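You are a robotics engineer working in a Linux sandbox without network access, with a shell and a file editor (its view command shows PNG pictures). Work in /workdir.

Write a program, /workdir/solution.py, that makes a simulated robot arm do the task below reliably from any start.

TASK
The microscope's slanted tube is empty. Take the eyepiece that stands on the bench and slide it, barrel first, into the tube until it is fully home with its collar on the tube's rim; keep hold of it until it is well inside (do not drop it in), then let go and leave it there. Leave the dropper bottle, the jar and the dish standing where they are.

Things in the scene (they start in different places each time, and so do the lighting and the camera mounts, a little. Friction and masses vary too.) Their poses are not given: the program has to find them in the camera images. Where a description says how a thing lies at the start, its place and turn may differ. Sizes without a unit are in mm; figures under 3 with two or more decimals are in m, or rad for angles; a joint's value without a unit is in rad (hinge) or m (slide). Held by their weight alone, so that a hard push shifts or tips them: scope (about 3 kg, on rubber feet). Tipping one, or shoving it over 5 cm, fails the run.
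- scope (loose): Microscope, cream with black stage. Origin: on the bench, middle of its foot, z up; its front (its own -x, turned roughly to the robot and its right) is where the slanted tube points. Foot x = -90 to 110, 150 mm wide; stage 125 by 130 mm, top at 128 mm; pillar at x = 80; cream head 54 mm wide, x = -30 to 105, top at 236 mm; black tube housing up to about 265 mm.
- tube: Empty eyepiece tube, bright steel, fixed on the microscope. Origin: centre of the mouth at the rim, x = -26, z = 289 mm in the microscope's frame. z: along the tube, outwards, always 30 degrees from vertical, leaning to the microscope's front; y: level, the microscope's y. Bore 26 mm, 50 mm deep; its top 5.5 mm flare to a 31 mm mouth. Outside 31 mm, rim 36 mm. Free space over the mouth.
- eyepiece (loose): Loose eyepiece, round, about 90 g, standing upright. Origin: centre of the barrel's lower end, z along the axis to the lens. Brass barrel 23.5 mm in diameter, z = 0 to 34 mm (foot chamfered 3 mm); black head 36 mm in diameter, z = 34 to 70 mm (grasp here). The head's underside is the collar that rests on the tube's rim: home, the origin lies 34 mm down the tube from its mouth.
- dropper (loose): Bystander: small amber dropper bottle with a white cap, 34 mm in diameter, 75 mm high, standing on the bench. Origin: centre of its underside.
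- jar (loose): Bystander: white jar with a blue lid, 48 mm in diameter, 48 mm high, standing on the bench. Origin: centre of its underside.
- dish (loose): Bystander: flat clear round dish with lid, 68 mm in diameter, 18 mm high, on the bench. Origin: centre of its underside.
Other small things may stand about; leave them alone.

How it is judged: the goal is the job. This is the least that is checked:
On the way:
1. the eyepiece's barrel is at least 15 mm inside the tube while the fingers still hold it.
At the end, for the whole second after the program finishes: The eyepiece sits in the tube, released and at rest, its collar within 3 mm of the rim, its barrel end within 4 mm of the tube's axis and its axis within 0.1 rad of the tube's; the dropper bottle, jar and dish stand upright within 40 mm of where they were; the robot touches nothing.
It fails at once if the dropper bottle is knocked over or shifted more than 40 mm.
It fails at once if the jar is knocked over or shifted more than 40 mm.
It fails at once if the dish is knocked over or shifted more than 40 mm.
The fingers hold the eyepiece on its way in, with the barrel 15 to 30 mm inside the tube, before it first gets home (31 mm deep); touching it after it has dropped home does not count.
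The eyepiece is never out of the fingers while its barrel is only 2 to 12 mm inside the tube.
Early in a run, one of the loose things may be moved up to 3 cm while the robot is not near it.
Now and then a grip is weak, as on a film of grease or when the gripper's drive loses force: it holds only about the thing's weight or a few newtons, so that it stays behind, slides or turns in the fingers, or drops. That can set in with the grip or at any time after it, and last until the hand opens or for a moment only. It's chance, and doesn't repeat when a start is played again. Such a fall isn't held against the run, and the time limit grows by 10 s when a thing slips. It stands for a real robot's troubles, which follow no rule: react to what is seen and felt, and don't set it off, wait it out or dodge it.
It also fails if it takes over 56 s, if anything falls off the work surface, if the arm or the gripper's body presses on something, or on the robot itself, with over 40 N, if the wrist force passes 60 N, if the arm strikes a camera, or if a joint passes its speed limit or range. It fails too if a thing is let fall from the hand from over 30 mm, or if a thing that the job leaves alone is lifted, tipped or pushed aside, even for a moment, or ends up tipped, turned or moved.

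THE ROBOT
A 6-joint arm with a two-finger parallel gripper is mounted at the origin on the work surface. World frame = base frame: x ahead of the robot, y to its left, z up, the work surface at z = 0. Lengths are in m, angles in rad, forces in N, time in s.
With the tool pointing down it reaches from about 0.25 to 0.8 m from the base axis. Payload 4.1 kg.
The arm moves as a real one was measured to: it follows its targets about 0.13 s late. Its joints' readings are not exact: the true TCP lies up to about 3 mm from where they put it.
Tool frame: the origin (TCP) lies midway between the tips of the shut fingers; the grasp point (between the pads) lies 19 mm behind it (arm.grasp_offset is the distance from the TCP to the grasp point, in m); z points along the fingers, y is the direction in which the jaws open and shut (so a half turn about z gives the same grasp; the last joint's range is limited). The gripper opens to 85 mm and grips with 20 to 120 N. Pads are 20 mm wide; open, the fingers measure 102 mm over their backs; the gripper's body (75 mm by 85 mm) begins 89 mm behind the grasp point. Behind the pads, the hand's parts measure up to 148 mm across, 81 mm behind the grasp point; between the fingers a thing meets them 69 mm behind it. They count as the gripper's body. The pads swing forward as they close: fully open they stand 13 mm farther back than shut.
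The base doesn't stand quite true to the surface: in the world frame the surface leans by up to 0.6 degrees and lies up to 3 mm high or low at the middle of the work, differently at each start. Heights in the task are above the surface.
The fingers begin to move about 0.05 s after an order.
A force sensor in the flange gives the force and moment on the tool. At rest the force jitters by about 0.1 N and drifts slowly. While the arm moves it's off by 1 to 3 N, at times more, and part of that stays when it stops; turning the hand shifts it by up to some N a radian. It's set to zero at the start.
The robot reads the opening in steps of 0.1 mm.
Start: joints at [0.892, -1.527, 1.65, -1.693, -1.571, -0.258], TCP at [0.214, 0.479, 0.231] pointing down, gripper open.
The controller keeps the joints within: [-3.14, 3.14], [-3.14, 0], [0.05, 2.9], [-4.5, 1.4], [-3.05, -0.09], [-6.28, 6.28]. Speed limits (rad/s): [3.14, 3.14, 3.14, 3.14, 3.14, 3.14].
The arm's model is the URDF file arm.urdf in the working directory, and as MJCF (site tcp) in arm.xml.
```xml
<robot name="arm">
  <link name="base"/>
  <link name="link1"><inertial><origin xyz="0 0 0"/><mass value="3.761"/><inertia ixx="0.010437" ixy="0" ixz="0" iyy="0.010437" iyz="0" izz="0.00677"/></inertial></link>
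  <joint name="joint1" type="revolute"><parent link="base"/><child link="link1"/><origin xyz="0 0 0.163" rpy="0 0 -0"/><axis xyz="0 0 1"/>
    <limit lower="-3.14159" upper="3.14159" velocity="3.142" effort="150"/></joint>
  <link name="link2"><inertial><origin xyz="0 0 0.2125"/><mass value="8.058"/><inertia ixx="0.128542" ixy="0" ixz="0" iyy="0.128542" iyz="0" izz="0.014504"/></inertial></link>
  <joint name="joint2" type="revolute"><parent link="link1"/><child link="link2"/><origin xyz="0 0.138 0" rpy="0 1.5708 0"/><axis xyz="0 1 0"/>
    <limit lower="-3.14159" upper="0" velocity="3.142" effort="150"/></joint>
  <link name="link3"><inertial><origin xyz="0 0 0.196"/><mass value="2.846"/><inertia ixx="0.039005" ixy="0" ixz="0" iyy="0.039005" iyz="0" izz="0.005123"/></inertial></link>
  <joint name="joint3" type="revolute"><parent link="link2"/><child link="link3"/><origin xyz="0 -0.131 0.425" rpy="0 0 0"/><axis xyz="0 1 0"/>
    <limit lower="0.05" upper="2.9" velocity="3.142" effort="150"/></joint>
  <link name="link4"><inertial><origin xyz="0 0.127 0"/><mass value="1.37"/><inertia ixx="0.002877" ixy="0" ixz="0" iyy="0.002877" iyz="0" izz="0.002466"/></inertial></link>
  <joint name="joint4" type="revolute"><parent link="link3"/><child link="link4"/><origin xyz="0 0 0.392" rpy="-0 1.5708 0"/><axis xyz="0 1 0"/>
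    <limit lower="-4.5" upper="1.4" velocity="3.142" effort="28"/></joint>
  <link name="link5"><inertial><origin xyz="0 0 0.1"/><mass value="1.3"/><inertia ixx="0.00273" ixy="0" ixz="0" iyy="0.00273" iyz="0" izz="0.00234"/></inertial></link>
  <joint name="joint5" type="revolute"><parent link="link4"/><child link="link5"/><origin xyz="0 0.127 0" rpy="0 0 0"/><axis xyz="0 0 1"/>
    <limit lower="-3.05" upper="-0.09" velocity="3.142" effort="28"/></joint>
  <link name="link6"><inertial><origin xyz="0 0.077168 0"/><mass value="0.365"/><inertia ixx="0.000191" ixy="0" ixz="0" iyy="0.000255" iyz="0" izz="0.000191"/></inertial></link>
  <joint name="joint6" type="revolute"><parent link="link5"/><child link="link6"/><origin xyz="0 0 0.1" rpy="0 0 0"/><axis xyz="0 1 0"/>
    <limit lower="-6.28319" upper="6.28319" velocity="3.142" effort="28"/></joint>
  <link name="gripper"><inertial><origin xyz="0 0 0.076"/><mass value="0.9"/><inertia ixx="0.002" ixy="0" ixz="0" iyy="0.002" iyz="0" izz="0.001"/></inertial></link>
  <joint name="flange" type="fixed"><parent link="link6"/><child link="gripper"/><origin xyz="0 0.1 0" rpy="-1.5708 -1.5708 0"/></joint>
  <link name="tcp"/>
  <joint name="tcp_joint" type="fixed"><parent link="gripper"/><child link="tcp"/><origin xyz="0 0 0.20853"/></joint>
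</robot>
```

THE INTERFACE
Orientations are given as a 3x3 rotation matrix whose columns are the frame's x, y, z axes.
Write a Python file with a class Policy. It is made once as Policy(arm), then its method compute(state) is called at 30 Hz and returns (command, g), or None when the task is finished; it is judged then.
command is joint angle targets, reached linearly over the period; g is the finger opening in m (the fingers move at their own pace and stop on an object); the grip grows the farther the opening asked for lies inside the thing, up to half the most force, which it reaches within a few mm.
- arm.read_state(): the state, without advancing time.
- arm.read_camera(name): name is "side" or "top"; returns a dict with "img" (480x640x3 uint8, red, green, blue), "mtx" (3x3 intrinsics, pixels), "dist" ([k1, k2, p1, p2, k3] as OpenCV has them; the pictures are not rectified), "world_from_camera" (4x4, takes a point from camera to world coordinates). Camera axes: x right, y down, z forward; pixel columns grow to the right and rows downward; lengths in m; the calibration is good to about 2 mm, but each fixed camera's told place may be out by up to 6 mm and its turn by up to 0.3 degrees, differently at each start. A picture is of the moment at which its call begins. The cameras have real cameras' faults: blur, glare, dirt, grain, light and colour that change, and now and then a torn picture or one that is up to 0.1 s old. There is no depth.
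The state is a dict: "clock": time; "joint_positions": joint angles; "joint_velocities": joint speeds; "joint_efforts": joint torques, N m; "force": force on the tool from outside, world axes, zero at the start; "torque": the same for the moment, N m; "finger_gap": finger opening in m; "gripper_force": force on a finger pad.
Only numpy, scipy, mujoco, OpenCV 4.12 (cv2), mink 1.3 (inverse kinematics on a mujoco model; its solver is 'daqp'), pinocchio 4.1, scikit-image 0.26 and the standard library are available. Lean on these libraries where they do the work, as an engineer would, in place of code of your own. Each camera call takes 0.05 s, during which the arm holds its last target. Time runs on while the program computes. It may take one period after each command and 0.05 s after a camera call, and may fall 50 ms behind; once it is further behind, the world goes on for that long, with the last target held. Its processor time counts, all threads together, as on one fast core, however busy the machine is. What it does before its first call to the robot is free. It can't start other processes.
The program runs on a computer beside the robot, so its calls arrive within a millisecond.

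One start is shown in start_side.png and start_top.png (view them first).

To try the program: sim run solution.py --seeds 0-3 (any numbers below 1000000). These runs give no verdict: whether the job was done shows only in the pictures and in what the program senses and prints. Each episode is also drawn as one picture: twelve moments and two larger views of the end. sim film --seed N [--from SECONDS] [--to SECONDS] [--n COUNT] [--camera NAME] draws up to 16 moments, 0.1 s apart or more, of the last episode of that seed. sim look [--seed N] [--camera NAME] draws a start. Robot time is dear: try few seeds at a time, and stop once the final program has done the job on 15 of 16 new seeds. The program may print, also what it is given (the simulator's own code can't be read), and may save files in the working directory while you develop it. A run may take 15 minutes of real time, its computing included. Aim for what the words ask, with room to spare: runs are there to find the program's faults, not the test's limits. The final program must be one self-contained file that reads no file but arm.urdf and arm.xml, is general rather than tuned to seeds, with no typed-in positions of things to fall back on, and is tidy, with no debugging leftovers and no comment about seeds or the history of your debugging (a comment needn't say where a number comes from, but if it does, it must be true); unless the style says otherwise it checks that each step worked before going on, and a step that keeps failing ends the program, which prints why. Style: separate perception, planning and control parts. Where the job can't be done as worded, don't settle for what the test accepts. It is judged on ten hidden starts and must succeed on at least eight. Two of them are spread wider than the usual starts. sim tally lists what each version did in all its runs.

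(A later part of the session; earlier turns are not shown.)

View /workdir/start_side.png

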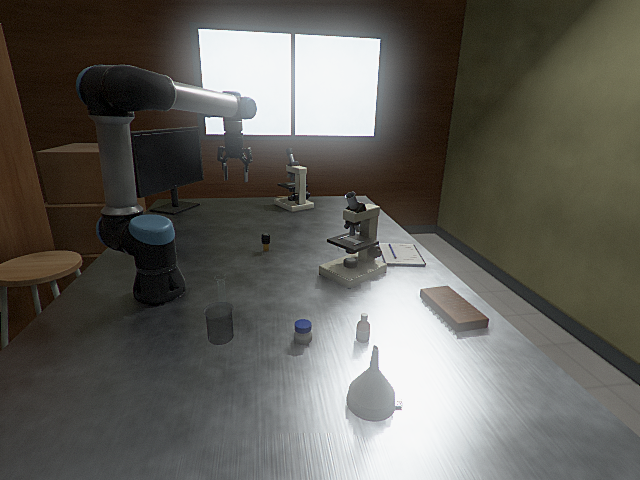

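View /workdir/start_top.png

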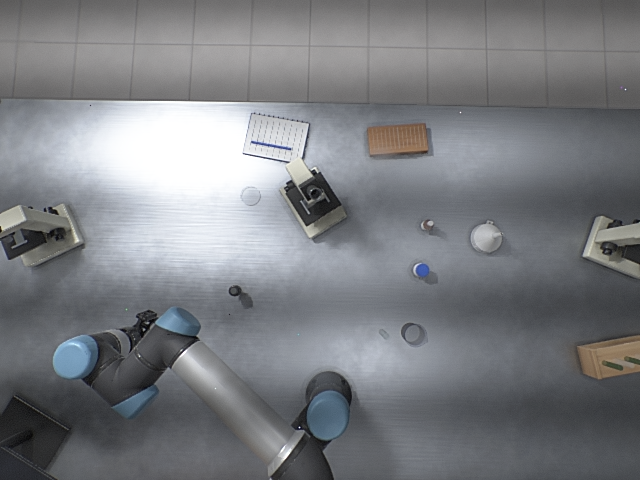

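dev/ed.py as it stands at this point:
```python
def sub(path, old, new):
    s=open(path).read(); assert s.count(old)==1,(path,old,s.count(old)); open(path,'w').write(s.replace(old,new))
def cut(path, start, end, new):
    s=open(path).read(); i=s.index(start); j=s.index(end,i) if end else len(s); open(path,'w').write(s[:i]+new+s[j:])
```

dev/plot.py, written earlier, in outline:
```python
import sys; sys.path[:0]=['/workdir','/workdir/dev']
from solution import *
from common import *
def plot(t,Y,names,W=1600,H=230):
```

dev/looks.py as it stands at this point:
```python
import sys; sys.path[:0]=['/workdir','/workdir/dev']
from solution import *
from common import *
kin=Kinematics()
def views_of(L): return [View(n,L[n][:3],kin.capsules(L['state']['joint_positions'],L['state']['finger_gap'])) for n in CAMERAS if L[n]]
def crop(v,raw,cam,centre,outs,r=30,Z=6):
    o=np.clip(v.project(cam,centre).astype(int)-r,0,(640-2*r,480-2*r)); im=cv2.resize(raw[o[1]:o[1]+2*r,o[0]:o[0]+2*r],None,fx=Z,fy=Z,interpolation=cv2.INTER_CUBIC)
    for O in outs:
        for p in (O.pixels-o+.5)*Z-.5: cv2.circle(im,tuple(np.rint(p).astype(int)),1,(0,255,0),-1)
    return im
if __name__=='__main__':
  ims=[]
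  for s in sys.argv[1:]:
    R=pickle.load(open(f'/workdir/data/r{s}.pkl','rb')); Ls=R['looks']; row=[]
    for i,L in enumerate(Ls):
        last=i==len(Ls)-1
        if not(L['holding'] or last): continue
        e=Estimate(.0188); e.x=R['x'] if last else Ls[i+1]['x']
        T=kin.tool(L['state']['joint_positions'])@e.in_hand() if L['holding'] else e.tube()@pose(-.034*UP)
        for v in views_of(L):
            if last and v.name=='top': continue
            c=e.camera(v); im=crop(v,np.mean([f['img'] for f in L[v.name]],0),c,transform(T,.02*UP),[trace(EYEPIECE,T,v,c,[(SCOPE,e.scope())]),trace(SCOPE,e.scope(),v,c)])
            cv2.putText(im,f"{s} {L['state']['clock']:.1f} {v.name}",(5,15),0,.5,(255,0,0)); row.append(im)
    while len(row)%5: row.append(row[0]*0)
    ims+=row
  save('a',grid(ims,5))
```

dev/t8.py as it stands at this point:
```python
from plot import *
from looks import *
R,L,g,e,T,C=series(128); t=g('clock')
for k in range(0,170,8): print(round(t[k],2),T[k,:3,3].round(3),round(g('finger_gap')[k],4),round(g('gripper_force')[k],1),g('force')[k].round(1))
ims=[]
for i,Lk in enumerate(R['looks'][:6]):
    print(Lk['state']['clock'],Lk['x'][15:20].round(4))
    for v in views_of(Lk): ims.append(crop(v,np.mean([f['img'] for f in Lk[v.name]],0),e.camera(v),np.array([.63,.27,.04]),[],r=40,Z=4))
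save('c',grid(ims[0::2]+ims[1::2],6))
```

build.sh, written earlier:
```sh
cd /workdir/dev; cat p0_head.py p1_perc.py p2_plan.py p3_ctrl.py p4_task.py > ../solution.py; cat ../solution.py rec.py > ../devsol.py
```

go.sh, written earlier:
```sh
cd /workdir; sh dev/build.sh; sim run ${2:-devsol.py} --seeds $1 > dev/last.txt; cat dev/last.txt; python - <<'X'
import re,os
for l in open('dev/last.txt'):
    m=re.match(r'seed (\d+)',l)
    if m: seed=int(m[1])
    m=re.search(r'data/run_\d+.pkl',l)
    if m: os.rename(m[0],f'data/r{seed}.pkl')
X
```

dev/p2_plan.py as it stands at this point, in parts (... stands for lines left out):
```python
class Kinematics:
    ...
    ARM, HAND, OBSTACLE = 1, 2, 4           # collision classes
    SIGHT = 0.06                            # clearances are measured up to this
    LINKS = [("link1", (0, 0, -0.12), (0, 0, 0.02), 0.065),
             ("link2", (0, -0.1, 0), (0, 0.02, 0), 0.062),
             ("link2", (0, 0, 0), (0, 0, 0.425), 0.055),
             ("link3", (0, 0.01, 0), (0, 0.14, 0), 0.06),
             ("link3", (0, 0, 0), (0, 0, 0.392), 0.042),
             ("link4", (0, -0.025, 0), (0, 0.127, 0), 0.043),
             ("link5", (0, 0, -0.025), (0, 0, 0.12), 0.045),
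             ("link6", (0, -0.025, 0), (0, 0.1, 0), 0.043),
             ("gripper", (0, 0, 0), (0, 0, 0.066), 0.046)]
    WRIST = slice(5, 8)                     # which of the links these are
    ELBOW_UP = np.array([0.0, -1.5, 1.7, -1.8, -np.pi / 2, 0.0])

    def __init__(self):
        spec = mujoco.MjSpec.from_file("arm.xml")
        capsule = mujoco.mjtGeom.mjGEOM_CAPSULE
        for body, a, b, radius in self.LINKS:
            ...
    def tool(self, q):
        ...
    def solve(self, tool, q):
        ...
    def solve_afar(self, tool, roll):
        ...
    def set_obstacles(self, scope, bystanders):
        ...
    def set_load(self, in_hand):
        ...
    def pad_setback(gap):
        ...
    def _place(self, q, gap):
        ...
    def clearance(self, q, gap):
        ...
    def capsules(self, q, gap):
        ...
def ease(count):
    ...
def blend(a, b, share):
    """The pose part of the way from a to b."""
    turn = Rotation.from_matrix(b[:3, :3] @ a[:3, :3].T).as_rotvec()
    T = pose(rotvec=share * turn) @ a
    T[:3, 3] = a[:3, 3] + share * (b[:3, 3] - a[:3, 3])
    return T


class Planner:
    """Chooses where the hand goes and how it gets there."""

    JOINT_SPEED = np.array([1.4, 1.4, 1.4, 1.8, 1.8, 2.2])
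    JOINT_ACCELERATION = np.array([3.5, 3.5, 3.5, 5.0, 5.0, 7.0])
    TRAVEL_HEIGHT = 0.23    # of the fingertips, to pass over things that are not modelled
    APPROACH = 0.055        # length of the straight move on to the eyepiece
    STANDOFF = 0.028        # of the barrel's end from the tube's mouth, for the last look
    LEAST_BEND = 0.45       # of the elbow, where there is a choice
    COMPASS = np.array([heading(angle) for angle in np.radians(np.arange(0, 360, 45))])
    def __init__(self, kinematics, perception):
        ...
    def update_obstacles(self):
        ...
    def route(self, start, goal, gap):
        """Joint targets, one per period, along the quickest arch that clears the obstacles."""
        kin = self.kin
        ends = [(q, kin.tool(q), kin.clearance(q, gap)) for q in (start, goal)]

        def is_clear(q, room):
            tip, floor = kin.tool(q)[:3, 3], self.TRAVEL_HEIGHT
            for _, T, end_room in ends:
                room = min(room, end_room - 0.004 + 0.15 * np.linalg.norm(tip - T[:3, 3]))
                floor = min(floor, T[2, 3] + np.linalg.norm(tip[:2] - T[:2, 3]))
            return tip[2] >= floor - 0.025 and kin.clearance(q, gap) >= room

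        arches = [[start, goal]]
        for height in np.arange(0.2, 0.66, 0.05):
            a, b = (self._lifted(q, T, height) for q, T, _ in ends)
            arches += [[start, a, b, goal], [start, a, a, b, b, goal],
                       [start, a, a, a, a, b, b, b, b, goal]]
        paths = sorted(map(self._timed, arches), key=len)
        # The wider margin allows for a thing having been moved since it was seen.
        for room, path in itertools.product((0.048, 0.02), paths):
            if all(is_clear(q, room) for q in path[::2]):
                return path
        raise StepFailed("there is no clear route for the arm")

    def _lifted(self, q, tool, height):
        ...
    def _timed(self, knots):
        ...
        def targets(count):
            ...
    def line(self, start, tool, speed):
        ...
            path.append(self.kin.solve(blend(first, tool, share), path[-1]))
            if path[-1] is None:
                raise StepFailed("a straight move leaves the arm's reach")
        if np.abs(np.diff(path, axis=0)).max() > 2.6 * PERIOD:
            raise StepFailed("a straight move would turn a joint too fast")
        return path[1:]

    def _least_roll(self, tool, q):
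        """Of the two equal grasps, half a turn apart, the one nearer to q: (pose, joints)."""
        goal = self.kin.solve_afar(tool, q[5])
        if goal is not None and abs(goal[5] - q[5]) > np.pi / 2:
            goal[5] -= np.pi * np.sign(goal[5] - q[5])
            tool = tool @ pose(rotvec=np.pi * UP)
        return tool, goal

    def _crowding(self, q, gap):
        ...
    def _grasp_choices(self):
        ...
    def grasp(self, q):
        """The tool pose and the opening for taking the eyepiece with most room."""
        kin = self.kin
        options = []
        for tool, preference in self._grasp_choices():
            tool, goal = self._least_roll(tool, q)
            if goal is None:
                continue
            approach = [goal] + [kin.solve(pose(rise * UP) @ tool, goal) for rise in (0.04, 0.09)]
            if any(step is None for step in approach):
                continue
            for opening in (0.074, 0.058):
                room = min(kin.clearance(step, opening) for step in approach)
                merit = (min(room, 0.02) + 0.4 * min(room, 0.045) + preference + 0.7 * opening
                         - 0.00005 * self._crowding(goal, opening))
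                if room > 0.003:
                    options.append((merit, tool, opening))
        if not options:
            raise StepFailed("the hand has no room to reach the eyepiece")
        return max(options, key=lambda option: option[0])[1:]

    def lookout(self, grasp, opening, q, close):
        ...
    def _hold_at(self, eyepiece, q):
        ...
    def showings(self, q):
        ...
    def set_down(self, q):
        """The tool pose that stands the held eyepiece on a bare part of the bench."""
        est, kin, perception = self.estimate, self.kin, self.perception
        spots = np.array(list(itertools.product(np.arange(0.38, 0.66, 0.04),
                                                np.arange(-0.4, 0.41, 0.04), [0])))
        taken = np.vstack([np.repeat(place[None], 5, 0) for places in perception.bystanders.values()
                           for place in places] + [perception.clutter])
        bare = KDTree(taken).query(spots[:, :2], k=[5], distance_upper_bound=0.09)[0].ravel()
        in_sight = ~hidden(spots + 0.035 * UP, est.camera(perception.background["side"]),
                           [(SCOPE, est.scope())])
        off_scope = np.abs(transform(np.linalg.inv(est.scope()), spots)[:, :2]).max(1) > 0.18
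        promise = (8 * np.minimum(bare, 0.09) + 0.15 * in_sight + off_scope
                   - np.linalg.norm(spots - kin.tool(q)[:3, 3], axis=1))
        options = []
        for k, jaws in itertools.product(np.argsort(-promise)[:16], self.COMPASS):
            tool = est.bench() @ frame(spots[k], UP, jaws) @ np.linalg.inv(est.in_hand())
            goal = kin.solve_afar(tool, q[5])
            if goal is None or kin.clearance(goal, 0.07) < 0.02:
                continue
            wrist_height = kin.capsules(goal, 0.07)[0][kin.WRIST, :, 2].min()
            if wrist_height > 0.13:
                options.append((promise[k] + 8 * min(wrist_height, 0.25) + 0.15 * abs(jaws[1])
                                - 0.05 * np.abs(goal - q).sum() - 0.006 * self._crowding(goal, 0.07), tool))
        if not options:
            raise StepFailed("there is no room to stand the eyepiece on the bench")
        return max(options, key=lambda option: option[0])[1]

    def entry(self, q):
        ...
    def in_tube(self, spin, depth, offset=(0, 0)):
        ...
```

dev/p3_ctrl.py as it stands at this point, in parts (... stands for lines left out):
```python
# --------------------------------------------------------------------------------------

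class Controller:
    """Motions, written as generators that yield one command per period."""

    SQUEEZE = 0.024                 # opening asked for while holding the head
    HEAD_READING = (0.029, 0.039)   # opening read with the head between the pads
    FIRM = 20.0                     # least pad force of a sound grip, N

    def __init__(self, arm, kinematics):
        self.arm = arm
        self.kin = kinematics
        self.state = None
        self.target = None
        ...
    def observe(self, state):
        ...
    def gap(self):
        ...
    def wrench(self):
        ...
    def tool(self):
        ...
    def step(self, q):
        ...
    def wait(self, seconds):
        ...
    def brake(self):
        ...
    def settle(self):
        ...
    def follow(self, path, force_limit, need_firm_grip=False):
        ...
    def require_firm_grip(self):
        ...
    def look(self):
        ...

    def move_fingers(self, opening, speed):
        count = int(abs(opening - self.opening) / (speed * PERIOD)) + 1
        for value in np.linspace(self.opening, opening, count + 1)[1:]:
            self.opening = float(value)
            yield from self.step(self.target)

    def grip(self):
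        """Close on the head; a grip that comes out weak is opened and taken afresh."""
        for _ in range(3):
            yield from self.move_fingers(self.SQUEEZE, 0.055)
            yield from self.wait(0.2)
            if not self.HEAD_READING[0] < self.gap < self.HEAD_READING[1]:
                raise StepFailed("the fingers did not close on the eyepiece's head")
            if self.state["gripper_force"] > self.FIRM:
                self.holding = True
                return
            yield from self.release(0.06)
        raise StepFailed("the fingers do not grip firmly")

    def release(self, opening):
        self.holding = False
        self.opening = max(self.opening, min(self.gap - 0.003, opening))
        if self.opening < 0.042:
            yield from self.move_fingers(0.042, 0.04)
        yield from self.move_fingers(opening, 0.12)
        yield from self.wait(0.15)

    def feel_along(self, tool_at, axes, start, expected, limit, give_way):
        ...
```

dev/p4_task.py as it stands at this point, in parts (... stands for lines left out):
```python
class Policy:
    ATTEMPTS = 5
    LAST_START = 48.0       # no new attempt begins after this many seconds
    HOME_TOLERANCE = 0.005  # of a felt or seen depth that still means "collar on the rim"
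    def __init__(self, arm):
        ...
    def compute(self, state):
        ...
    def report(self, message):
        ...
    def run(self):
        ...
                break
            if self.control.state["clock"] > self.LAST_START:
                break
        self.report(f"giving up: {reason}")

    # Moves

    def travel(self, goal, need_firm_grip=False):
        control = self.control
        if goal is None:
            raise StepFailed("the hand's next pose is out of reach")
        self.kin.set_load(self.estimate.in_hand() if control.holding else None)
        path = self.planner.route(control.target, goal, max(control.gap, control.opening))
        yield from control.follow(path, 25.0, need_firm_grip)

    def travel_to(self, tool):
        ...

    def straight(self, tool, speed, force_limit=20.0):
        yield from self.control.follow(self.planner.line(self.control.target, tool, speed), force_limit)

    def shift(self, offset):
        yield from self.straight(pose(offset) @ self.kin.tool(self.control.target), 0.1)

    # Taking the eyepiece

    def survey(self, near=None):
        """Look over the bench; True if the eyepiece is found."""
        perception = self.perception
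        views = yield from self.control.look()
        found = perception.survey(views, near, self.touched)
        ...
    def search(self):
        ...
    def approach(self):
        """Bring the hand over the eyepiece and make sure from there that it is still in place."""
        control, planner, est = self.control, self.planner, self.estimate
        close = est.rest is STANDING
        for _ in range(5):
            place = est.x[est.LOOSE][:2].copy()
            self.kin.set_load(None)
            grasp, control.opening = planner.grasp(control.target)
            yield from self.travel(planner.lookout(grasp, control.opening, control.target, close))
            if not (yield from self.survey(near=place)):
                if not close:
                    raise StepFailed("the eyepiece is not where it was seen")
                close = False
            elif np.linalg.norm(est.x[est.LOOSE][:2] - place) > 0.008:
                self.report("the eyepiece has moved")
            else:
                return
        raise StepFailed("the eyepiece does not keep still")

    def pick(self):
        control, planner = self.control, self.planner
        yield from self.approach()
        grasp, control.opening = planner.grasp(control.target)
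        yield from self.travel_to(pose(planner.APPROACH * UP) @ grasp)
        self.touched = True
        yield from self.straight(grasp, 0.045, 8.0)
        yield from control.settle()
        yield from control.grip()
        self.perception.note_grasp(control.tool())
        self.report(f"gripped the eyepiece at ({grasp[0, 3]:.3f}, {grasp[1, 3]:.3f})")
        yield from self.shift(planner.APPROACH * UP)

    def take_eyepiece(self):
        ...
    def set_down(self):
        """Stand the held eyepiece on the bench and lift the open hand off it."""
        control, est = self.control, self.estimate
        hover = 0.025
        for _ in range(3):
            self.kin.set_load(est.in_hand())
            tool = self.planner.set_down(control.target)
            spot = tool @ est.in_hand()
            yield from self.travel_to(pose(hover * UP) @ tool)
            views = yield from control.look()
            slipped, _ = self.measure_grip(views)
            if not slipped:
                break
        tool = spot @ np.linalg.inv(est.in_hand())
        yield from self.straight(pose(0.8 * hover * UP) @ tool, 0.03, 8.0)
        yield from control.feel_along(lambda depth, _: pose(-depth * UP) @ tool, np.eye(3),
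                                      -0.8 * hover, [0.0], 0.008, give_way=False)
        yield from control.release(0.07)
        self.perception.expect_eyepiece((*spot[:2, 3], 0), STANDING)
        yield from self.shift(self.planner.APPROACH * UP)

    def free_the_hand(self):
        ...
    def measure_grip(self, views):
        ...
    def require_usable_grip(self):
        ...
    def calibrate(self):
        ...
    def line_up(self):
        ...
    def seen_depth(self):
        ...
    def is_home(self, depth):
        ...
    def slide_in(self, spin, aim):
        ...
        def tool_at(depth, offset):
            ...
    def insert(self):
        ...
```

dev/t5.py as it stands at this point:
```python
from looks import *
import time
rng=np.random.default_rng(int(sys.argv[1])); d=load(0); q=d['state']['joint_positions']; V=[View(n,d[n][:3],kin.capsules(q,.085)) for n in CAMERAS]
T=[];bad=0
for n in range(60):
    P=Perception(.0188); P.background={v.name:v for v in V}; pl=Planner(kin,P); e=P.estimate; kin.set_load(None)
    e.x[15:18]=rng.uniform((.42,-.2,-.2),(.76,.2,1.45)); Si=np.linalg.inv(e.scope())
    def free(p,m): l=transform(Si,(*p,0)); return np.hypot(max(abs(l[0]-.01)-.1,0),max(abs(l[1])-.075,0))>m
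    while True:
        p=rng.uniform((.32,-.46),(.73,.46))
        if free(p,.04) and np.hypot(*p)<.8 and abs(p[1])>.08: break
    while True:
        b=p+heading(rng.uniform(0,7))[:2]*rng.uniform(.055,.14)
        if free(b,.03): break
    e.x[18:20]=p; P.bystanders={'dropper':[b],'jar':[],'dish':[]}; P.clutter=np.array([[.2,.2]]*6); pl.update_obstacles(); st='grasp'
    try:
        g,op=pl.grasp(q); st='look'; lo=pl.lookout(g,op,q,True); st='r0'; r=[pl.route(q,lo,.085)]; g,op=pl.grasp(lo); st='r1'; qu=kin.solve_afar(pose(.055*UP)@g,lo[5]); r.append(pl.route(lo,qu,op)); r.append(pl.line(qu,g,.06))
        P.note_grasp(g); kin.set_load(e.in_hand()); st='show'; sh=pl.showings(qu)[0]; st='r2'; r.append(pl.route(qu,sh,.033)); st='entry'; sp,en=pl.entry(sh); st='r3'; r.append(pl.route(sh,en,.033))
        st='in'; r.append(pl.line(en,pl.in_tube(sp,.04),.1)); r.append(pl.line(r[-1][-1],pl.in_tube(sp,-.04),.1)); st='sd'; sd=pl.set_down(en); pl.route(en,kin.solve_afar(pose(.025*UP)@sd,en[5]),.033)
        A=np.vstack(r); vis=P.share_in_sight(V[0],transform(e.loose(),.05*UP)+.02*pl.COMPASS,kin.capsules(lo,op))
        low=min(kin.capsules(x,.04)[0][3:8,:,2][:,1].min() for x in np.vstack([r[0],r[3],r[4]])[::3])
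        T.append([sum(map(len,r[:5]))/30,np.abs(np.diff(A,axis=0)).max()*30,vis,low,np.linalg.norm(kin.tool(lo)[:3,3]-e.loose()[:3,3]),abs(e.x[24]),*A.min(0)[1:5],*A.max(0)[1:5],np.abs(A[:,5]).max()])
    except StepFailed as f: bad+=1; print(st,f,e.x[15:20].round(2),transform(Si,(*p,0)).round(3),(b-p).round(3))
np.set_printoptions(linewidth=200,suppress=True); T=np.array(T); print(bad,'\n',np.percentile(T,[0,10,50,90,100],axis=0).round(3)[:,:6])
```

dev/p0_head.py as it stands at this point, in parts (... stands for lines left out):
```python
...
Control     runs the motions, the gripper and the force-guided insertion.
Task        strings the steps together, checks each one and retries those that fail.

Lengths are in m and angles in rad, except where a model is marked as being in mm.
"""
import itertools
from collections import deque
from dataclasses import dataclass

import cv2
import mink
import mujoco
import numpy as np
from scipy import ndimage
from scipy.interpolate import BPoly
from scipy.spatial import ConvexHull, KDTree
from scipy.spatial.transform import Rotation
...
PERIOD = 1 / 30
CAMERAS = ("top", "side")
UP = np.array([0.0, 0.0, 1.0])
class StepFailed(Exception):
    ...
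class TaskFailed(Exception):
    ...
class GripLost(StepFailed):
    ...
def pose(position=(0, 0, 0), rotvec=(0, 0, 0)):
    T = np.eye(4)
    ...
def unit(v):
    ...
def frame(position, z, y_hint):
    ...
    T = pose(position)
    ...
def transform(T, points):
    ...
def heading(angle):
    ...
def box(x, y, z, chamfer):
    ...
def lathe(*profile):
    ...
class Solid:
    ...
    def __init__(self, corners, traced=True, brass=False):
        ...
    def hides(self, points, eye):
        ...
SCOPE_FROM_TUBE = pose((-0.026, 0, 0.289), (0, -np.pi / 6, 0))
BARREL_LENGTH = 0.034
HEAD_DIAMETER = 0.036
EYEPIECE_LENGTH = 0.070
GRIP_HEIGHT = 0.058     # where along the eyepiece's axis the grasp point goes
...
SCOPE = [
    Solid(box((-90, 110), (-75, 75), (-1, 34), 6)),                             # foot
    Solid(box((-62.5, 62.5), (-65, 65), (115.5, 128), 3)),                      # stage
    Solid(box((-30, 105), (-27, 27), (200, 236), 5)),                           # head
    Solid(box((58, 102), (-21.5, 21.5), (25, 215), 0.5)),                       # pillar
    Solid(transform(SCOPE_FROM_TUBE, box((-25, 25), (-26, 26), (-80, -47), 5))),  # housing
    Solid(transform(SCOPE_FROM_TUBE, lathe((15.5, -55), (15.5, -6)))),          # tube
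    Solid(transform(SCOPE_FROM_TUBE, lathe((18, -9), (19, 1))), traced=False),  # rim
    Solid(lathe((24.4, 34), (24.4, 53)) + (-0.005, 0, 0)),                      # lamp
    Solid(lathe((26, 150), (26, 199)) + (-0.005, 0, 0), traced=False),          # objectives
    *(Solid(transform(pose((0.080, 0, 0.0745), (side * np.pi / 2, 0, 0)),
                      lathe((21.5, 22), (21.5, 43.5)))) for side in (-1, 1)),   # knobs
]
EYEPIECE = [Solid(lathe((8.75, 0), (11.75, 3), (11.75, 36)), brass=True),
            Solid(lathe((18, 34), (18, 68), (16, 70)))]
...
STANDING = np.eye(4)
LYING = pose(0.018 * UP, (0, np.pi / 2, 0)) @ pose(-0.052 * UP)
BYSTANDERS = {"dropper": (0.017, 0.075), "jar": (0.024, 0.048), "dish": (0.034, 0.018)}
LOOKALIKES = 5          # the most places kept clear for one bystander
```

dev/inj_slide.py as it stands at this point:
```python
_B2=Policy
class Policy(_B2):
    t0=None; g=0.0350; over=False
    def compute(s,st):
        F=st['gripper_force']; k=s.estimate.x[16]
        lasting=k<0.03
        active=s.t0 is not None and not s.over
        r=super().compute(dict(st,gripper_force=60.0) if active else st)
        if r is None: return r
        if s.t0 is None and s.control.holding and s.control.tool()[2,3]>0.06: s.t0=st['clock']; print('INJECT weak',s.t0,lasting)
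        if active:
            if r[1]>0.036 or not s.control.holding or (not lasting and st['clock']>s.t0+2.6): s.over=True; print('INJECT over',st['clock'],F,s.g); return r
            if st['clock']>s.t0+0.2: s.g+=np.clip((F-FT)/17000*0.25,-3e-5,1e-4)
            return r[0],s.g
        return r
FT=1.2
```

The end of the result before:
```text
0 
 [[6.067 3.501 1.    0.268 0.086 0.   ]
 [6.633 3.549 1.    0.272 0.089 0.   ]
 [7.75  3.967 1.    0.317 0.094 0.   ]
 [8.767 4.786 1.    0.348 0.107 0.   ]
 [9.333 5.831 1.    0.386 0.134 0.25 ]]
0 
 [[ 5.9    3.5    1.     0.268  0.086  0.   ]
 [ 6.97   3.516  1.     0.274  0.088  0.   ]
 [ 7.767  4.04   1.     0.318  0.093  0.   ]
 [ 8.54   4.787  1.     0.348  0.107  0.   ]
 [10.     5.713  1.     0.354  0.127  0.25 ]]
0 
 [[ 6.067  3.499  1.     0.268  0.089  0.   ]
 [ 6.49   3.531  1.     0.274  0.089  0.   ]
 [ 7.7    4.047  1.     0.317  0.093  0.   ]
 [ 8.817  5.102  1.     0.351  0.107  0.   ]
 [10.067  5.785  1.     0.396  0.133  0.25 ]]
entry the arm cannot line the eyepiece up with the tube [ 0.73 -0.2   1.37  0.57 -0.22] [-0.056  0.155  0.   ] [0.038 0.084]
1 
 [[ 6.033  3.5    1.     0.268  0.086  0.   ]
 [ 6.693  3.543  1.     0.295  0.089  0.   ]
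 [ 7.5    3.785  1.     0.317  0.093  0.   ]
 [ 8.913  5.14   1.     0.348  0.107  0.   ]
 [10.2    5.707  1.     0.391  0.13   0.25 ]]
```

```bash
cd /workdir/dev; python - <<'E'
from ed import *
p='p2_plan.py'
sub(p,'floor = min(floor, T[2, 3] + np.linalg.norm(tip[:2] - T[:2, 3]))','floor = min(floor, T[2, 3] - 0.006 + np.linalg.norm(tip[:2] - T[:2, 3]))')
sub(p,'tip[2] >= floor - 0.025 and','tip[2] >= floor and')
sub(p,'TRAVEL_HEIGHT = 0.23','TRAVEL_HEIGHT = 0.22')
E
sh build.sh; cd ..; for i in 1 2 3 4; do python dev/t5.py $i > dev/o$i.txt 2>&1 & done; wait; cat dev/o[1-4].txt | grep -v '^ \[ '
sed -i 's/TMAX=54.5/TMAX=55/' dev/rec.py; sh dev/build.sh; cat devsol.py dev/inj_drop.py > devdrop.py; sh dev/go.sh 128; sh dev/go.sh 12,14,117 devdrop.py
```

```text
0 
 [[ 6.733  3.501  1.     0.268  0.086  0.   ]
 [10.033  5.831  1.     0.386  0.134  0.25 ]]
0 
 [[ 6.7    3.5    1.     0.268  0.086  0.   ]
 [10.4    5.713  1.     0.354  0.127  0.25 ]]
0 
 [[ 6.967  3.499  1.     0.238  0.089  0.   ]
 [10.7    5.785  1.     0.396  0.133  0.25 ]]
entry the arm cannot line the eyepiece up with the tube [ 0.73 -0.2   1.37  0.57 -0.22] [-0.056  0.155  0.   ] [0.038 0.084]
1 
 [[ 6.033  3.5    1.     0.268  0.086  0.   ]
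 [10.833  5.707  1.     0.391  0.13   0.25 ]]
seed 128: ran (36.28 s, 4.02 s of it while the program computed)
  peaks (forces smoothed over 0.04 s; joint_speed as a share of its limit): {'wrist_N': 11.51, 'joint_speed': 0.68}
  printed:
      8.7 s: attempt 1 failed: the fingers did not close on the eyepiece's head
     22.0 s: gripped the eyepiece at (0.617, 0.241)
       grip 2 False 0.67 [-2.8, 1.1, -1.9, 3.3]
       grip 1 False 0.66 [-4.6, 1.2, 0.8, -8.9]
     32.9 s: slid in 35.5 mm, giving way 0.4 mm, up to a stop
     34.7 s: done: the eyepiece is seen home in the tube, 34 mm deep
    data/run_1799221569046233756.pkl
seed 128 drawn, picture: /workdir/pics/film_68_128.png
1 run
seed 12: ran (53.54 s, 5.84 s of it while the program computed)
  peaks (forces smoothed over 0.04 s; joint_speed as a share of its limit): {'wrist_N': 12.28, 'joint_speed': 0.69}
  printed:
      3.9 s: the eyepiece has moved
     12.0 s: gripped the eyepiece at (0.640, -0.187)
    INJECT drop 13.1917 [ 0.629 -0.179  0.131]
     13.6 s: attempt 1 failed: the grip has gone weak
     24.1 s: gripped the eyepiece at (0.455, -0.050)
     24.7 s: the eyepiece had fallen over; standing it up
       grip 2 False 0.57 [10.1, 0.5, 2.7, -816.9]
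     39.9 s: gripped the eyepiece at (0.420, -0.121)
       grip 2 False 0.56 [0.6, 1.2, -3.8, -43.8]
       grip 1 False 0.71 [0.2, 0.9, -0.8, -30.5]
     50.1 s: slid in 33.4 mm, giving way 0.3 mm, up to a stop
     51.9 s: done: the eyepiece is seen home in the tube, 34 mm deep
    data/run_1799221639441485997.pkl
seed 14: ran (51.83 s, 5.2 s of it while the program computed)
  peaks (forces smoothed over 0.04 s; joint_speed as a share of its limit): {'wrist_N': 12.97, 'joint_speed': 0.69}
  printed:
      8.2 s: gripped the eyepiece at (0.655, 0.260)
    INJECT drop 9.5417 [0.673 0.216 0.136]
      9.9 s: attempt 1 failed: the grip has gone weak
     21.3 s: gripped the eyepiece at (0.496, 0.200)
     21.8 s: the eyepiece had fallen over; standing it up
       grip 2 False 0.73 [10.1, 0.4, 5.7, -817.8]
     37.1 s: gripped the eyepiece at (0.380, 0.040)
       grip 2 False 0.73 [-3.4, 0.9, -4.0, -7.4]
       grip 1 False 0.44 [-1.7, 0.4, 0.5, 13.8]
     48.4 s: slid in 33.0 mm, giving way 0.1 mm, up to a stop
     50.2 s: done: the eyepiece is seen home in the tube, 32 mm deep
    data/run_1799221637218061466.pkl
seed 117: ran (23.54 s, 3.24 s of it while the program computed)
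  peaks (forces smoothed over 0.04 s; joint_speed as a share of its limit): {'wrist_N': 8.46, 'joint_speed': 0.5}
  printed:
     11.3 s: gripped the eyepiece at (0.490, -0.278)
    INJECT drop 12.45 [ 0.5  -0.26  0.13]
     12.8 s: attempt 1 failed: the grip has gone weak
     20.6 s: gripped the eyepiece at (0.464, -0.187)
     21.2 s: the eyepiece had fallen over; standing it up
     21.2 s: attempt 2 failed: there is no room to stand the eyepiece on the bench
     21.5 s: attempt 3 failed: there is no room to stand the eyepiece on the bench
     21.8 s: attempt 4 failed: there is no room to stand the eyepiece on the bench
     22.1 s: attempt 5 failed: there is no room to stand the eyepiece on the bench
     22.1 s: giving up: there is no room to stand the eyepiece on the bench
    data/run_1799221600477239687.pkl
seed 12 drawn, picture: /workdir/pics/film_71_12.png
seed 14 drawn, picture: /workdir/pics/film_71_14.png
seed 117 drawn, picture: /workdir/pics/film_71_117.png
3 run
```

```bash
cd /workdir; cat > dev/t8.py <<'E'
from plot import *
from looks import *
for s,n in ((128,200),(117,280)):
  R,L,g,e,T,C=series(s); t=g('clock')
  for k in range(0,n,10): print(round(t[k],2),T[k,:3,3].round(3),T[k,:3,2].round(2),g('joint_positions')[k][5].round(2),round(g('finger_gap')[k],4),round(g('gripper_force')[k],1))
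  for Lk in R['looks']: print(Lk['state']['clock'],Lk['x'][15:21].round(4))
print(R['x'][21:])
E
python dev/t8.py; sim film --seed 128 --from 3.2 --to 6.2 --n 16 --camera top; python - <<'E'
import cv2,glob,os,numpy as np
f=max(glob.glob('pics/part_*128.png'),key=os.path.getmtime); im=cv2.imread(f); h,w=im.shape[0]//4,im.shape[1]//4
T=[cv2.resize(im[i*h:(i+1)*h,j*w:(j+1)*w][70:120,85:145],None,fx=5,fy=5,interpolation=cv2.INTER_CUBIC) for i in range(4) for j in range(4)]
for k,t in enumerate(T): cv2.putText(t,f'{3.2+k*.2:.1f}',(5,20),0,.7,(0,0,255))
cv2.imwrite('pics/c.png',np.vstack([np.hstack(T[i:i+4]) for i in range(0,16,4)]))
E
```

View /workdir/pics/c.png

```text
0.0 [0.214 0.479 0.231] [-0. -0. -1.] -0.26 0.0854 0.0
1.68 [0.215 0.479 0.231] [-0. -0. -1.] -0.26 0.074 0.0
2.02 [0.233 0.478 0.239] [ 0.01 -0.02 -1.  ] -0.28 0.074 0.0
2.35 [0.326 0.466 0.248] [ 0.04 -0.12 -0.99] -0.39 0.074 0.0
2.68 [0.473 0.416 0.233] [ 0.05 -0.28 -0.96] -0.58 0.074 0.0
3.02 [0.6   0.334 0.168] [ 0.02 -0.44 -0.9 ] -0.75 0.074 0.0
3.35 [0.627 0.303 0.102] [-0.   -0.48 -0.88] -0.81 0.074 0.0
3.68 [0.627 0.302 0.094] [-0.   -0.48 -0.88] -0.81 0.074 0.0
4.85 [0.627 0.302 0.098] [-0.   -0.48 -0.88] -0.81 0.074 0.0
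5.18 [0.629 0.298 0.146] [-0.01 -0.45 -0.89] -0.83 0.074 0.0
5.52 [0.628 0.276 0.162] [-0.06 -0.31 -0.95] -0.94 0.074 0.0
5.85 [0.627 0.268 0.113] [-0.07 -0.24 -0.97] -0.99 0.074 0.0
6.18 [0.626 0.267 0.094] [-0.07 -0.24 -0.97] -0.99 0.074 0.0
6.52 [0.626 0.267 0.087] [-0.07 -0.24 -0.97] -0.99 0.074 0.0
6.85 [0.626 0.267 0.064] [-0.07 -0.24 -0.97] -0.99 0.074 0.0
7.18 [0.625 0.267 0.043] [-0.07 -0.24 -0.97] -0.99 0.074 0.0
7.52 [0.626 0.267 0.039] [-0.07 -0.24 -0.97] -0.99 0.074 0.0
7.85 [0.626 0.267 0.039] [-0.07 -0.24 -0.97] -0.99 0.0587 0.3
8.18 [0.626 0.267 0.039] [-0.07 -0.24 -0.97] -0.99 0.0408 0.2
8.52 [0.626 0.267 0.039] [-0.07 -0.24 -0.97] -0.99 0.024 0.1
0.1333 [0. 0. 0. 0. 0. 0.]
3.7167 [0.5951 0.0985 0.626  0.6266 0.2718 0.0015]
10.7167 [ 0.595   0.0985  0.626   0.6267  0.2717 -0.0074]
14.0667 [ 0.595   0.0985  0.626   0.6267  0.2717 -0.0074]
17.3667 [ 5.949e-01  9.860e-02  6.261e-01  6.165e-01  2.417e-01 -5.000e-04]
24.425 [0.5948 0.0986 0.6261 0.6167 0.2416 0.0052]
27.1583 [0.5951 0.0998 0.625  0.617  0.2426 0.0067]
34.6833 [0.5954 0.0996 0.625  0.6173 0.2425 0.0063]
0.0 [0.214 0.479 0.231] [-0. -0. -1.] -0.26 0.0854 0.0
1.7 [0.214 0.479 0.231] [-0. -0. -1.] -0.26 0.074 0.0
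2.03 [0.217 0.481 0.242] [-0. -0. -1.] -0.26 0.074 0.0
2.37 [0.236 0.481 0.278] [-0.01  0.   -1.  ] -0.28 0.074 0.0
2.7 [0.303 0.449 0.331] [-0.04  0.03 -1.  ] -0.39 0.074 0.0
3.03 [0.42  0.348 0.367] [-0.08  0.1  -0.99] -0.62 0.074 0.0
3.37 [0.53  0.168 0.371] [-0.06  0.23 -0.97] -0.93 0.074 0.0
3.7 [ 0.572 -0.054  0.336] [ 0.07  0.34 -0.94] -1.25 0.074 0.0
4.03 [ 0.541 -0.232  0.263] [ 0.23  0.36 -0.9 ] -1.49 0.074 0.0
4.37 [ 0.496 -0.305  0.177] [ 0.31  0.35 -0.88] -1.61 0.074 0.0
4.7 [ 0.475 -0.307  0.118] [ 0.34  0.34 -0.88] -1.64 0.074 0.0
5.03 [ 0.47  -0.299  0.096] [ 0.34  0.34 -0.88] -1.65 0.074 0.0
6.22 [ 0.469 -0.299  0.094] [ 0.34  0.34 -0.88] -1.65 0.074 0.0
6.55 [ 0.47  -0.299  0.117] [ 0.33  0.33 -0.88] -1.64 0.074 0.0
6.88 [ 0.48  -0.285  0.159] [ 0.11  0.18 -0.98] -1.43 0.074 0.0
7.22 [ 0.491 -0.278  0.103] [ 0.    0.01 -1.  ] -1.29 0.074 0.0
7.55 [ 0.49  -0.278  0.091] [-0.    0.01 -1.  ] -1.28 0.074 0.0
7.88 [ 0.49  -0.278  0.075] [-0.    0.01 -1.  ] -1.28 0.074 0.0
8.22 [ 0.49  -0.278  0.049] [-0.    0.01 -1.  ] -1.28 0.074 0.0
8.55 [ 0.49  -0.278  0.037] [-0.    0.01 -1.  ] -1.28 0.074 0.0
8.88 [ 0.49  -0.278  0.037] [-0.    0.01 -1.  ] -1.28 0.0676 0.0
9.22 [ 0.49  -0.278  0.037] [-0.    0.01 -1.  ] -1.28 0.0497 0.0
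9.55 [ 0.491 -0.278  0.037] [-0.    0.01 -1.  ] -1.28 0.0328 51.6
9.88 [ 0.49  -0.278  0.037] [-0.    0.01 -1.  ] -1.28 0.0346 19.7
10.22 [ 0.49  -0.278  0.037] [-0.    0.01 -1.  ] -1.28 0.0468 0.0
10.55 [ 0.49  -0.278  0.037] [-0.    0.01 -1.  ] -1.28 0.0553 0.0
10.88 [ 0.49  -0.278  0.037] [-0.    0.01 -1.  ] -1.28 0.0374 0.0
11.22 [ 0.491 -0.278  0.037] [-0.    0.01 -1.  ] -1.28 0.0324 59.0
0.1333 [0. 0. 0. 0. 0. 0.]
5.3333 [ 0.598   0.021   0.588   0.4903 -0.2769  0.0096]
13.9833 [ 0.5946  0.0031  0.5869  0.4903 -0.2774  0.0122]
16.725 [ 0.5945  0.003   0.587   0.4594 -0.1869  2.9937]
[-0.00672093  0.          0.00553714  1.2175492 ]
picture: /workdir/pics/part_2_128.png
```

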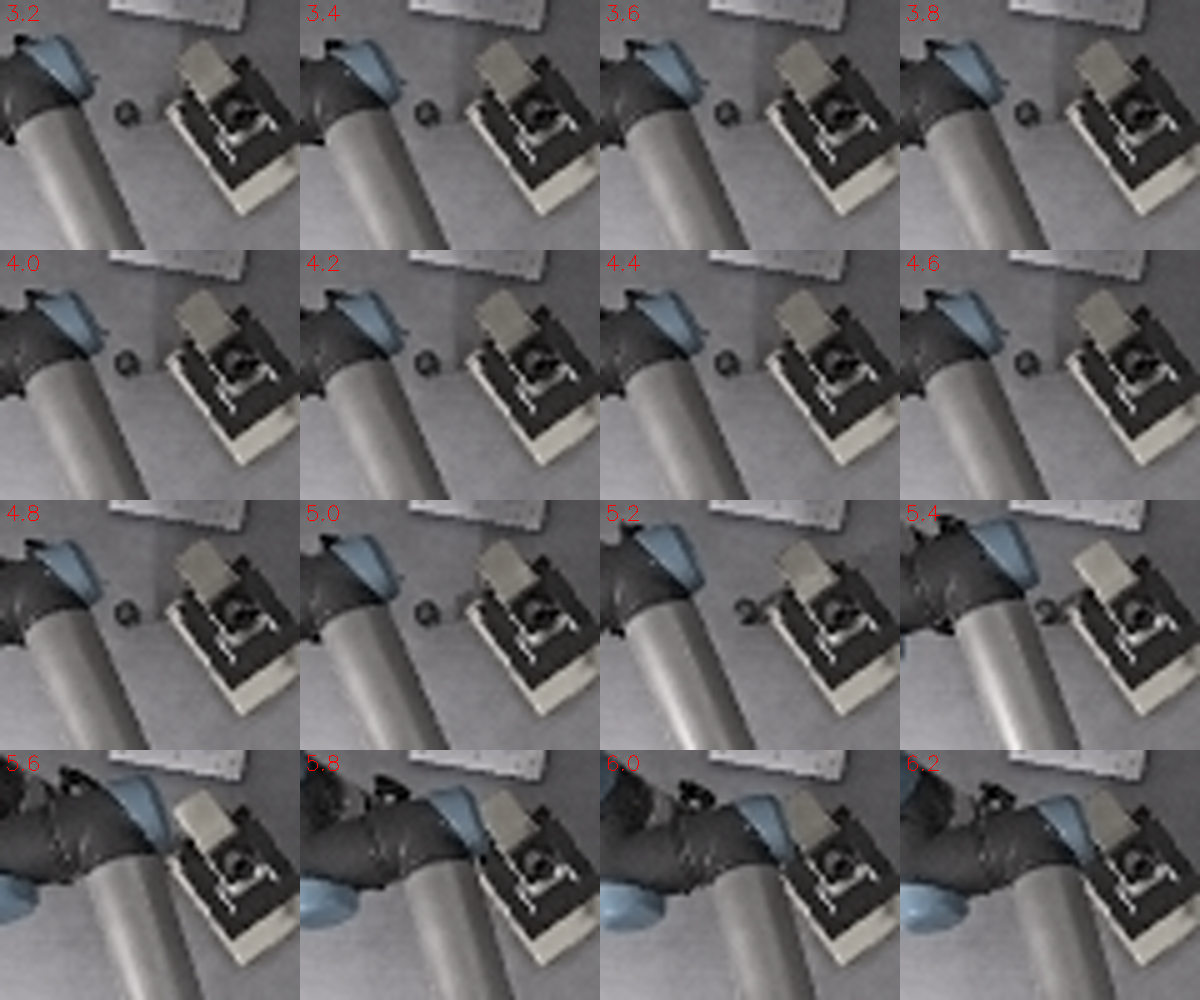

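```bash
cd /workdir; python - <<'E'
import pickle
L=pickle.load(open('data/r117.pkl','rb'))['log']
print([(round(l[0]['clock'],2),round(l[1][1]*1e3,1),round(l[0]['finger_gap']*1e3,1),round(l[0]['gripper_force'],1)) for l in L if 9.45<l[0]['clock']<10.2])
E
cd dev; python - <<'E'
from ed import *
p='p2_plan.py'
sub(p,'''            for _, T, end_room in ends:
                room = min(room, end_room - 0.004 + 0.15 * np.linalg.norm(tip - T[:3, 3]))
                floor = min(floor, T[2, 3] - 0.006 + np.linalg.norm(tip[:2] - T[:2, 3]))
''','''            # Close to either end, the route need be no clearer or higher than that end is.
            for _, T, end_room in ends:
                room = min(room, end_room - 0.005 + 0.2 * max(np.linalg.norm(tip - T[:3, 3]) - 0.04, 0))
                floor = min(floor, T[2, 3] - 0.006 + max(np.linalg.norm(tip[:2] - T[:2, 3]) - 0.06, 0))
''')
sub(p,'WRIST = slice(5, 8) ','WRIST = slice(5, 7) ')
sub(p,'if wrist_height > 0.13:','if wrist_height > 0.11:')
p='p3_ctrl.py'
cut(p,'    def grip(','    def release(','''    def grip(self):
        """Close on the head; True if the grip is firm."""
        yield from self.move_fingers(self.SQUEEZE, 0.055)
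        yield from self.wait(0.2)
        if not self.HEAD_READING[0] < self.gap < self.HEAD_READING[1]:
            raise StepFailed("the fingers did not close on the eyepiece's head")
        self.holding = self.state["gripper_force"] > self.FIRM
        return self.holding

''')
p='p4_task.py'
sub(p,'''        yield from control.grip()
''','''        for _ in range(3):
            if (yield from control.grip()):
                break
            self.report("the grip is weak; taking it afresh")
            yield from control.release(min(opening, 0.06))
        else:
            raise StepFailed("the fingers do not grip firmly")
''')
sub(p,'''        grasp, control.opening = planner.grasp(control.target)
        yield from self.travel_to''','''        grasp, opening = planner.grasp(control.target)
        control.opening = opening
        yield from self.travel_to''')
sub('t5.py','abs(e.x[24]),','max(np.linalg.norm(kin.tool(x)[:3,3]-e.loose()[:3,3]) for x in r[1]),')
E
sh build.sh; cd ..; for i in 1 2 3 4; do python dev/t5.py $i > dev/o$i.txt 2>&1 & done; wait; cat dev/o[1-4].txt
```

```text
[(9.48, 31.1, 35.6, 6.2), (9.52, 29.4, 34.2, 28.2), (9.55, 27.6, 32.8, 51.6), (9.58, 25.8, 32.4, 58.9), (9.62, 24.0, 32.4, 58.9), (9.65, 24.0, 32.4, 58.9), (9.68, 24.0, 32.4, 58.9), (9.72, 24.0, 32.4, 60.2), (9.75, 24.0, 32.4, 60.2), (9.78, 24.0, 33.8, 35.1), (9.82, 24.0, 34.6, 19.8), (9.85, 32.9, 34.6, 19.7), (9.88, 34.2, 34.6, 19.7), (9.92, 35.5, 32.7, 50.9), (9.95, 36.8, 33.8, 33.3), (9.98, 38.1, 35.1, 12.6), (10.02, 39.4, 36.4, 0.0), (10.05, 40.7, 37.6, 0.0), (10.08, 42.0, 38.9, 0.0), (10.12, 45.6, 40.2, 0.0), (10.15, 49.2, 41.5, 0.0), (10.18, 52.8, 43.3, 0.0)]
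0 
 [[6.033 3.5   1.    0.268 0.086 0.094]
 [6.633 3.549 1.    0.272 0.089 0.094]
 [7.467 3.967 1.    0.317 0.094 0.098]
 [8.777 4.778 1.    0.348 0.107 0.165]
 [9.367 5.831 1.    0.386 0.134 0.168]]
0 
 [[6.033 3.5   1.    0.268 0.086 0.094]
 [6.933 3.516 1.    0.274 0.088 0.094]
 [7.633 4.04  1.    0.318 0.093 0.094]
 [8.643 4.787 1.    0.348 0.107 0.166]
 [9.3   5.714 1.    0.354 0.127 0.168]]
0 
 [[5.967 3.499 1.    0.238 0.089 0.094]
 [6.793 3.531 1.    0.273 0.089 0.094]
 [7.517 4.047 1.    0.317 0.093 0.099]
 [8.98  5.103 1.    0.35  0.107 0.167]
 [9.6   5.786 1.    0.396 0.133 0.204]]
entry the arm cannot line the eyepiece up with the tube [ 0.73 -0.2   1.37  0.57 -0.22] [-0.056  0.155  0.   ] [0.038 0.084]
1 
 [[ 6.033  3.5    1.     0.268  0.086  0.094]
 [ 6.733  3.543  1.     0.295  0.089  0.094]
 [ 7.467  3.785  1.     0.317  0.093  0.103]
 [ 8.667  5.138  1.     0.348  0.107  0.166]
 [10.633  5.708  1.     0.391  0.13   0.204]]
```

```bash
cd /workdir/dev; python - <<'E'
from ed import *
sub('p3_ctrl.py','FIRM = 20.0','FIRM = 40.0')
p='p2_plan.py'
sub(p,'''    def _least_roll(''','''    def hop(self, start, tool, gap):
        """Joint targets to a pose: straight if it is close by and the way is clear."""
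        kin = self.kin
        if np.linalg.norm(tool[:3, 3] - kin.tool(start)[:3, 3]) < 0.1:
            path = self.line(start, tool, 0.1)
            room = [kin.clearance(q, gap) for q in path]
            if min(room) >= min(0.01, room[-1]):
                return path
        return self.route(start, kin.solve_afar(tool, start[5]), gap)

    def _least_roll(''')
sub(p,'''        kin = self.kin
        ends = [(q, kin.tool(q)''','''        if goal is None:
            raise StepFailed("the hand's next pose is out of reach")
        kin = self.kin
        ends = [(q, kin.tool(q)''')
sub(p,'''        spots = np.array(list(itertools.product(np.arange(0.38, 0.66, 0.04),
                                                np.arange(-0.4, 0.41, 0.04), [0])))
''','''        here = kin.tool(q)
        spots = np.array([(*est.x[est.LOOSE][:2], 0), *itertools.product(
            np.arange(0.38, 0.66, 0.04), np.arange(-0.4, 0.41, 0.04), [0])])
''')
sub(p,'''        promise = (8 * np.minimum(bare, 0.09) + 0.15 * in_sight + off_scope
                   - np.linalg.norm(spots - kin.tool(q)[:3, 3], axis=1))
''','''        promise = 8 * np.minimum(bare, 0.09) + 0.15 * in_sight + off_scope
        if est.rest is STANDING:
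            promise[0] = promise.max() + 0.1    # the place where it stood is known to be free
        promise -= np.linalg.norm(spots - here[:3, 3], axis=1)
''')
sub(p,'itertools.product(np.argsort(-promise)[:16], self.COMPASS)','itertools.product(np.argsort(-promise)[:12], [here[:3, 1], *self.COMPASS])')
sub(p,'kin.clearance(goal, 0.07) < 0.02:','kin.clearance(goal, 0.07) < 0.015:')
p='p4_task.py'
cut(p,'    def travel(','    # Taking the eyepiece','''    def _width(self):
        """The opening to plan with; also tells the collision model what the hand holds."""
        control = self.control
        self.kin.set_load(self.estimate.in_hand() if control.holding else None)
        return max(control.gap, control.opening)

    def travel(self, goal, need_firm_grip=False):
        path = self.planner.route(self.control.target, goal, self._width())
        yield from self.control.follow(path, 25.0, need_firm_grip)

    def hop(self, tool):
        yield from self.control.follow(self.planner.hop(self.control.target, tool, self._width()), 25.0)

    def straight(self, tool, speed, force_limit=20.0, need_firm_grip=False):
        path = self.planner.line(self.control.target, tool, speed)
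        yield from self.control.follow(path, force_limit, need_firm_grip)

    def shift(self, offset, need_firm_grip=False):
        tool = pose(offset) @ self.kin.tool(self.control.target)
        yield from self.straight(tool, 0.1, need_firm_grip=need_firm_grip)

''')
s=open(p).read().replace('self.travel_to(','self.hop('); open(p,'w').write(s)
sub(p,'yield from self.shift(planner.APPROACH * UP)','yield from self.shift(planner.APPROACH * UP, need_firm_grip=True)')
sub('t5.py','r.append(pl.route(lo,qu,op))','r.append(pl.hop(lo,pose(.055*UP)@g,op))')
sub('t5.py','np.abs(np.diff(A,axis=0)).max()*30','min((kin.capsules(x,op)[0][-6:,:,2]-kin.capsules(x,op)[1][-6:,None]).min() for x in r[1])')
E
sh build.sh; cd ..; for i in 1 2 3 4; do python dev/t5.py $i > dev/o$i.txt 2>&1 & done; wait; cat dev/o[1-4].txt
```

```text
0 
 [[5.867 0.093 1.    0.268 0.086 0.094]
 [6.363 0.093 1.    0.272 0.089 0.094]
 [7.167 0.094 1.    0.317 0.094 0.094]
 [8.27  0.094 1.    0.348 0.107 0.107]
 [8.8   0.104 1.    0.386 0.134 0.134]]
0 
 [[5.633 0.093 1.    0.268 0.086 0.094]
 [6.257 0.093 1.    0.274 0.088 0.094]
 [7.383 0.093 1.    0.318 0.093 0.094]
 [8.177 0.094 1.    0.348 0.107 0.107]
 [8.933 0.104 1.    0.354 0.127 0.127]]
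0 
 [[5.667 0.093 1.    0.238 0.089 0.094]
 [6.26  0.093 1.    0.273 0.089 0.094]
 [7.283 0.093 1.    0.317 0.093 0.094]
 [8.35  0.094 1.    0.35  0.107 0.107]
 [9.    0.104 1.    0.396 0.133 0.133]]
sd there is no clear route for the arm [0.61 0.1  1.38 0.5  0.18] [0.059 0.124 0.   ] [0.018 0.138]
entry the arm cannot line the eyepiece up with the tube [ 0.73 -0.2   1.37  0.57 -0.22] [-0.056  0.155  0.   ] [0.038 0.084]
2 
 [[ 5.733  0.093  1.     0.268  0.086  0.094]
 [ 6.413  0.093  1.     0.292  0.089  0.094]
 [ 6.983  0.093  1.     0.317  0.093  0.094]
 [ 8.017  0.094  1.     0.348  0.107  0.107]
 [10.     0.104  1.     0.391  0.13   0.13 ]]
```

```bash
cd /workdir/dev; python - <<'E'
from ed import *
p='p2_plan.py'
cut(p,'    def hop(','    def _least_roll(','''    def hop(self, start, tool, gap):
        """Joint targets to a pose: straight if it is close by and the way is clear."""
        kin, here = self.kin, self.kin.tool(start)
        if np.linalg.norm(tool[:3, 3] - here[:3, 3]) < 0.08 and tool[:3, 2] @ here[:3, 2] > 0.65:
            with suppress(StepFailed):
                path = self.line(start, tool, 0.1)
                room = [kin.clearance(q, gap) for q in path]
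                if min(room) >= min(0.01, room[-1]):
                    return path
        return self.route(start, kin.solve_afar(tool, start[5]), gap)

''')
sub('p0_head.py','from dataclasses','from contextlib import suppress\nfrom dataclasses')
sub(p,'''                         - 0.00005 * self._crowding(goal, opening))''','''                         - 0.00005 * self._crowding(goal, opening) - 0.001 * abs(goal[5] - q[5]))''')
sub(p,'for room, path in itertools.product((0.048, 0.02), paths):','for room, path in itertools.product((0.048, 0.025, 0.01), paths):')
sub(p,'# The wider margin','# The widest margin')
E
cat > inj_slide.py <<'E'
_B2=Policy
class Policy(_B2):
    t0=None; over=False
    def compute(s,st):
        r=super().compute(st)
        if r is None: return r
        z=0.045 if s.estimate.x[16]<0.03 else 0.25
        if s.t0 is None and s.control.holding and s.control.tool()[2,3]>z: s.t0=st['clock']; print('INJECT weak',s.t0,z)
        if s.t0 is not None and not s.over:
            if r[1]>0.036: s.over=True; return r
            return r[0],0.0350
        return r
E
sh build.sh; cd ..; cat devsol.py dev/inj_drop.py > devdrop.py; cat devsol.py dev/inj_slide.py > devslide.py; sh dev/go.sh 117,109 devdrop.py; sh dev/go.sh 106,128 devslide.py
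```

```text
seed 117: ran (18.24 s, 4.34 s of it while the program computed)
  peaks (forces smoothed over 0.04 s; joint_speed as a share of its limit): {'wrist_N': 7.48, 'joint_speed': 0.5}
  printed:
      8.7 s: gripped the eyepiece at (0.490, -0.278)
    INJECT drop 9.8917 [ 0.5  -0.26  0.13]
     10.3 s: attempt 1 failed: the grip has gone weak
     11.4 s: attempt 2 failed: the hand has no room to reach the eyepiece
     12.9 s: attempt 3 failed: the hand has no room to reach the eyepiece
     14.4 s: attempt 4 failed: the hand has no room to reach the eyepiece
     15.9 s: attempt 5 failed: the hand has no room to reach the eyepiece
     15.9 s: giving up: the hand has no room to reach the eyepiece
    data/run_1799221828540757691.pkl
seed 109: ran (49.21 s, 4.67 s of it while the program computed)
  peaks (forces smoothed over 0.04 s; joint_speed as a share of its limit): {'wrist_N': 11.01, 'joint_speed': 0.69}
  printed:
      7.7 s: gripped the eyepiece at (0.522, 0.292)
    INJECT drop 9.0417 [0.577 0.302 0.137]
      9.4 s: attempt 1 failed: the grip has gone weak
     17.6 s: gripped the eyepiece at (0.504, 0.212)
     18.1 s: the eyepiece had fallen over; standing it up
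       grip 2 False 0.77 [9.5, -0.3, 2.7, -823.9]
     27.8 s: the eyepiece has moved
     33.0 s: the grip is weak; taking it afresh
     34.5 s: gripped the eyepiece at (0.420, 0.391)
       grip 2 False 0.61 [0.6, -3.4, 0.9, 8.8]
       grip 1 False 0.71 [-0.5, -3.6, 1.5, 3.8]
     45.8 s: slid in 37.7 mm, giving way 1.5 mm, up to a stop
     47.6 s: done: the eyepiece is seen home in the tube, 34 mm deep
    data/run_1799221879357193938.pkl
seed 109 drawn, picture: /workdir/pics/film_73_109.png
seed 117 drawn, picture: /workdir/pics/film_73_117.png
2 run
seed 106: ran (39.23 s, 4.19 s of it while the program computed)
  peaks (forces smoothed over 0.04 s; joint_speed as a share of its limit): {'wrist_N': 8.26, 'joint_speed': 0.56}
  printed:
      8.7 s: gripped the eyepiece at (0.515, -0.356)
    INJECT weak 8.9667 0.045
      9.4 s: attempt 1 failed: the grip has gone weak
       grip 2 False 0.0 [0.9, 0.1, 1.8, -1.2]
     25.7 s: gripped the eyepiece at (0.514, -0.359)
       grip 2 False 0.69 [-1.9, 1.7, -0.5, -52.7]
       grip 1 False 0.76 [-2.3, 1.9, 1.7, -80.5]
     35.8 s: slid in 34.3 mm, giving way 0.1 mm, up to a stop
     37.6 s: done: the eyepiece is seen home in the tube, 34 mm deep
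    data/run_1799221941786938321.pkl
seed 128: ran (41.08 s, 4.65 s of it while the program computed)
  peaks (forces smoothed over 0.04 s; joint_speed as a share of its limit): {'wrist_N': 9.82, 'joint_speed': 0.56}
  printed:
      7.5 s: gripped the eyepiece at (0.626, 0.267)
    INJECT weak 9.225 0.25
       grip 2 False 0.63 [0.4, 1.0, -1.4, 263.0]
      9.9 s: attempt 1 failed: the grip has gone weak
       grip 2 False 0.0 [1.5, 1.1, 0.7, 267.9]
     27.1 s: gripped the eyepiece at (0.499, 0.359)
       grip 2 False 0.63 [0.6, 0.5, -1.2, 19.2]
       grip 1 False 0.66 [-0.6, 0.6, 1.0, 9.3]
     37.7 s: slid in 35.4 mm, giving way 0.2 mm, up to a stop
     39.5 s: done: the eyepiece is seen home in the tube, 34 mm deep
    data/run_1799221942619824477.pkl
seed 106 drawn, picture: /workdir/pics/film_75_106.png
seed 128 drawn, picture: /workdir/pics/film_75_128.png
2 run
```

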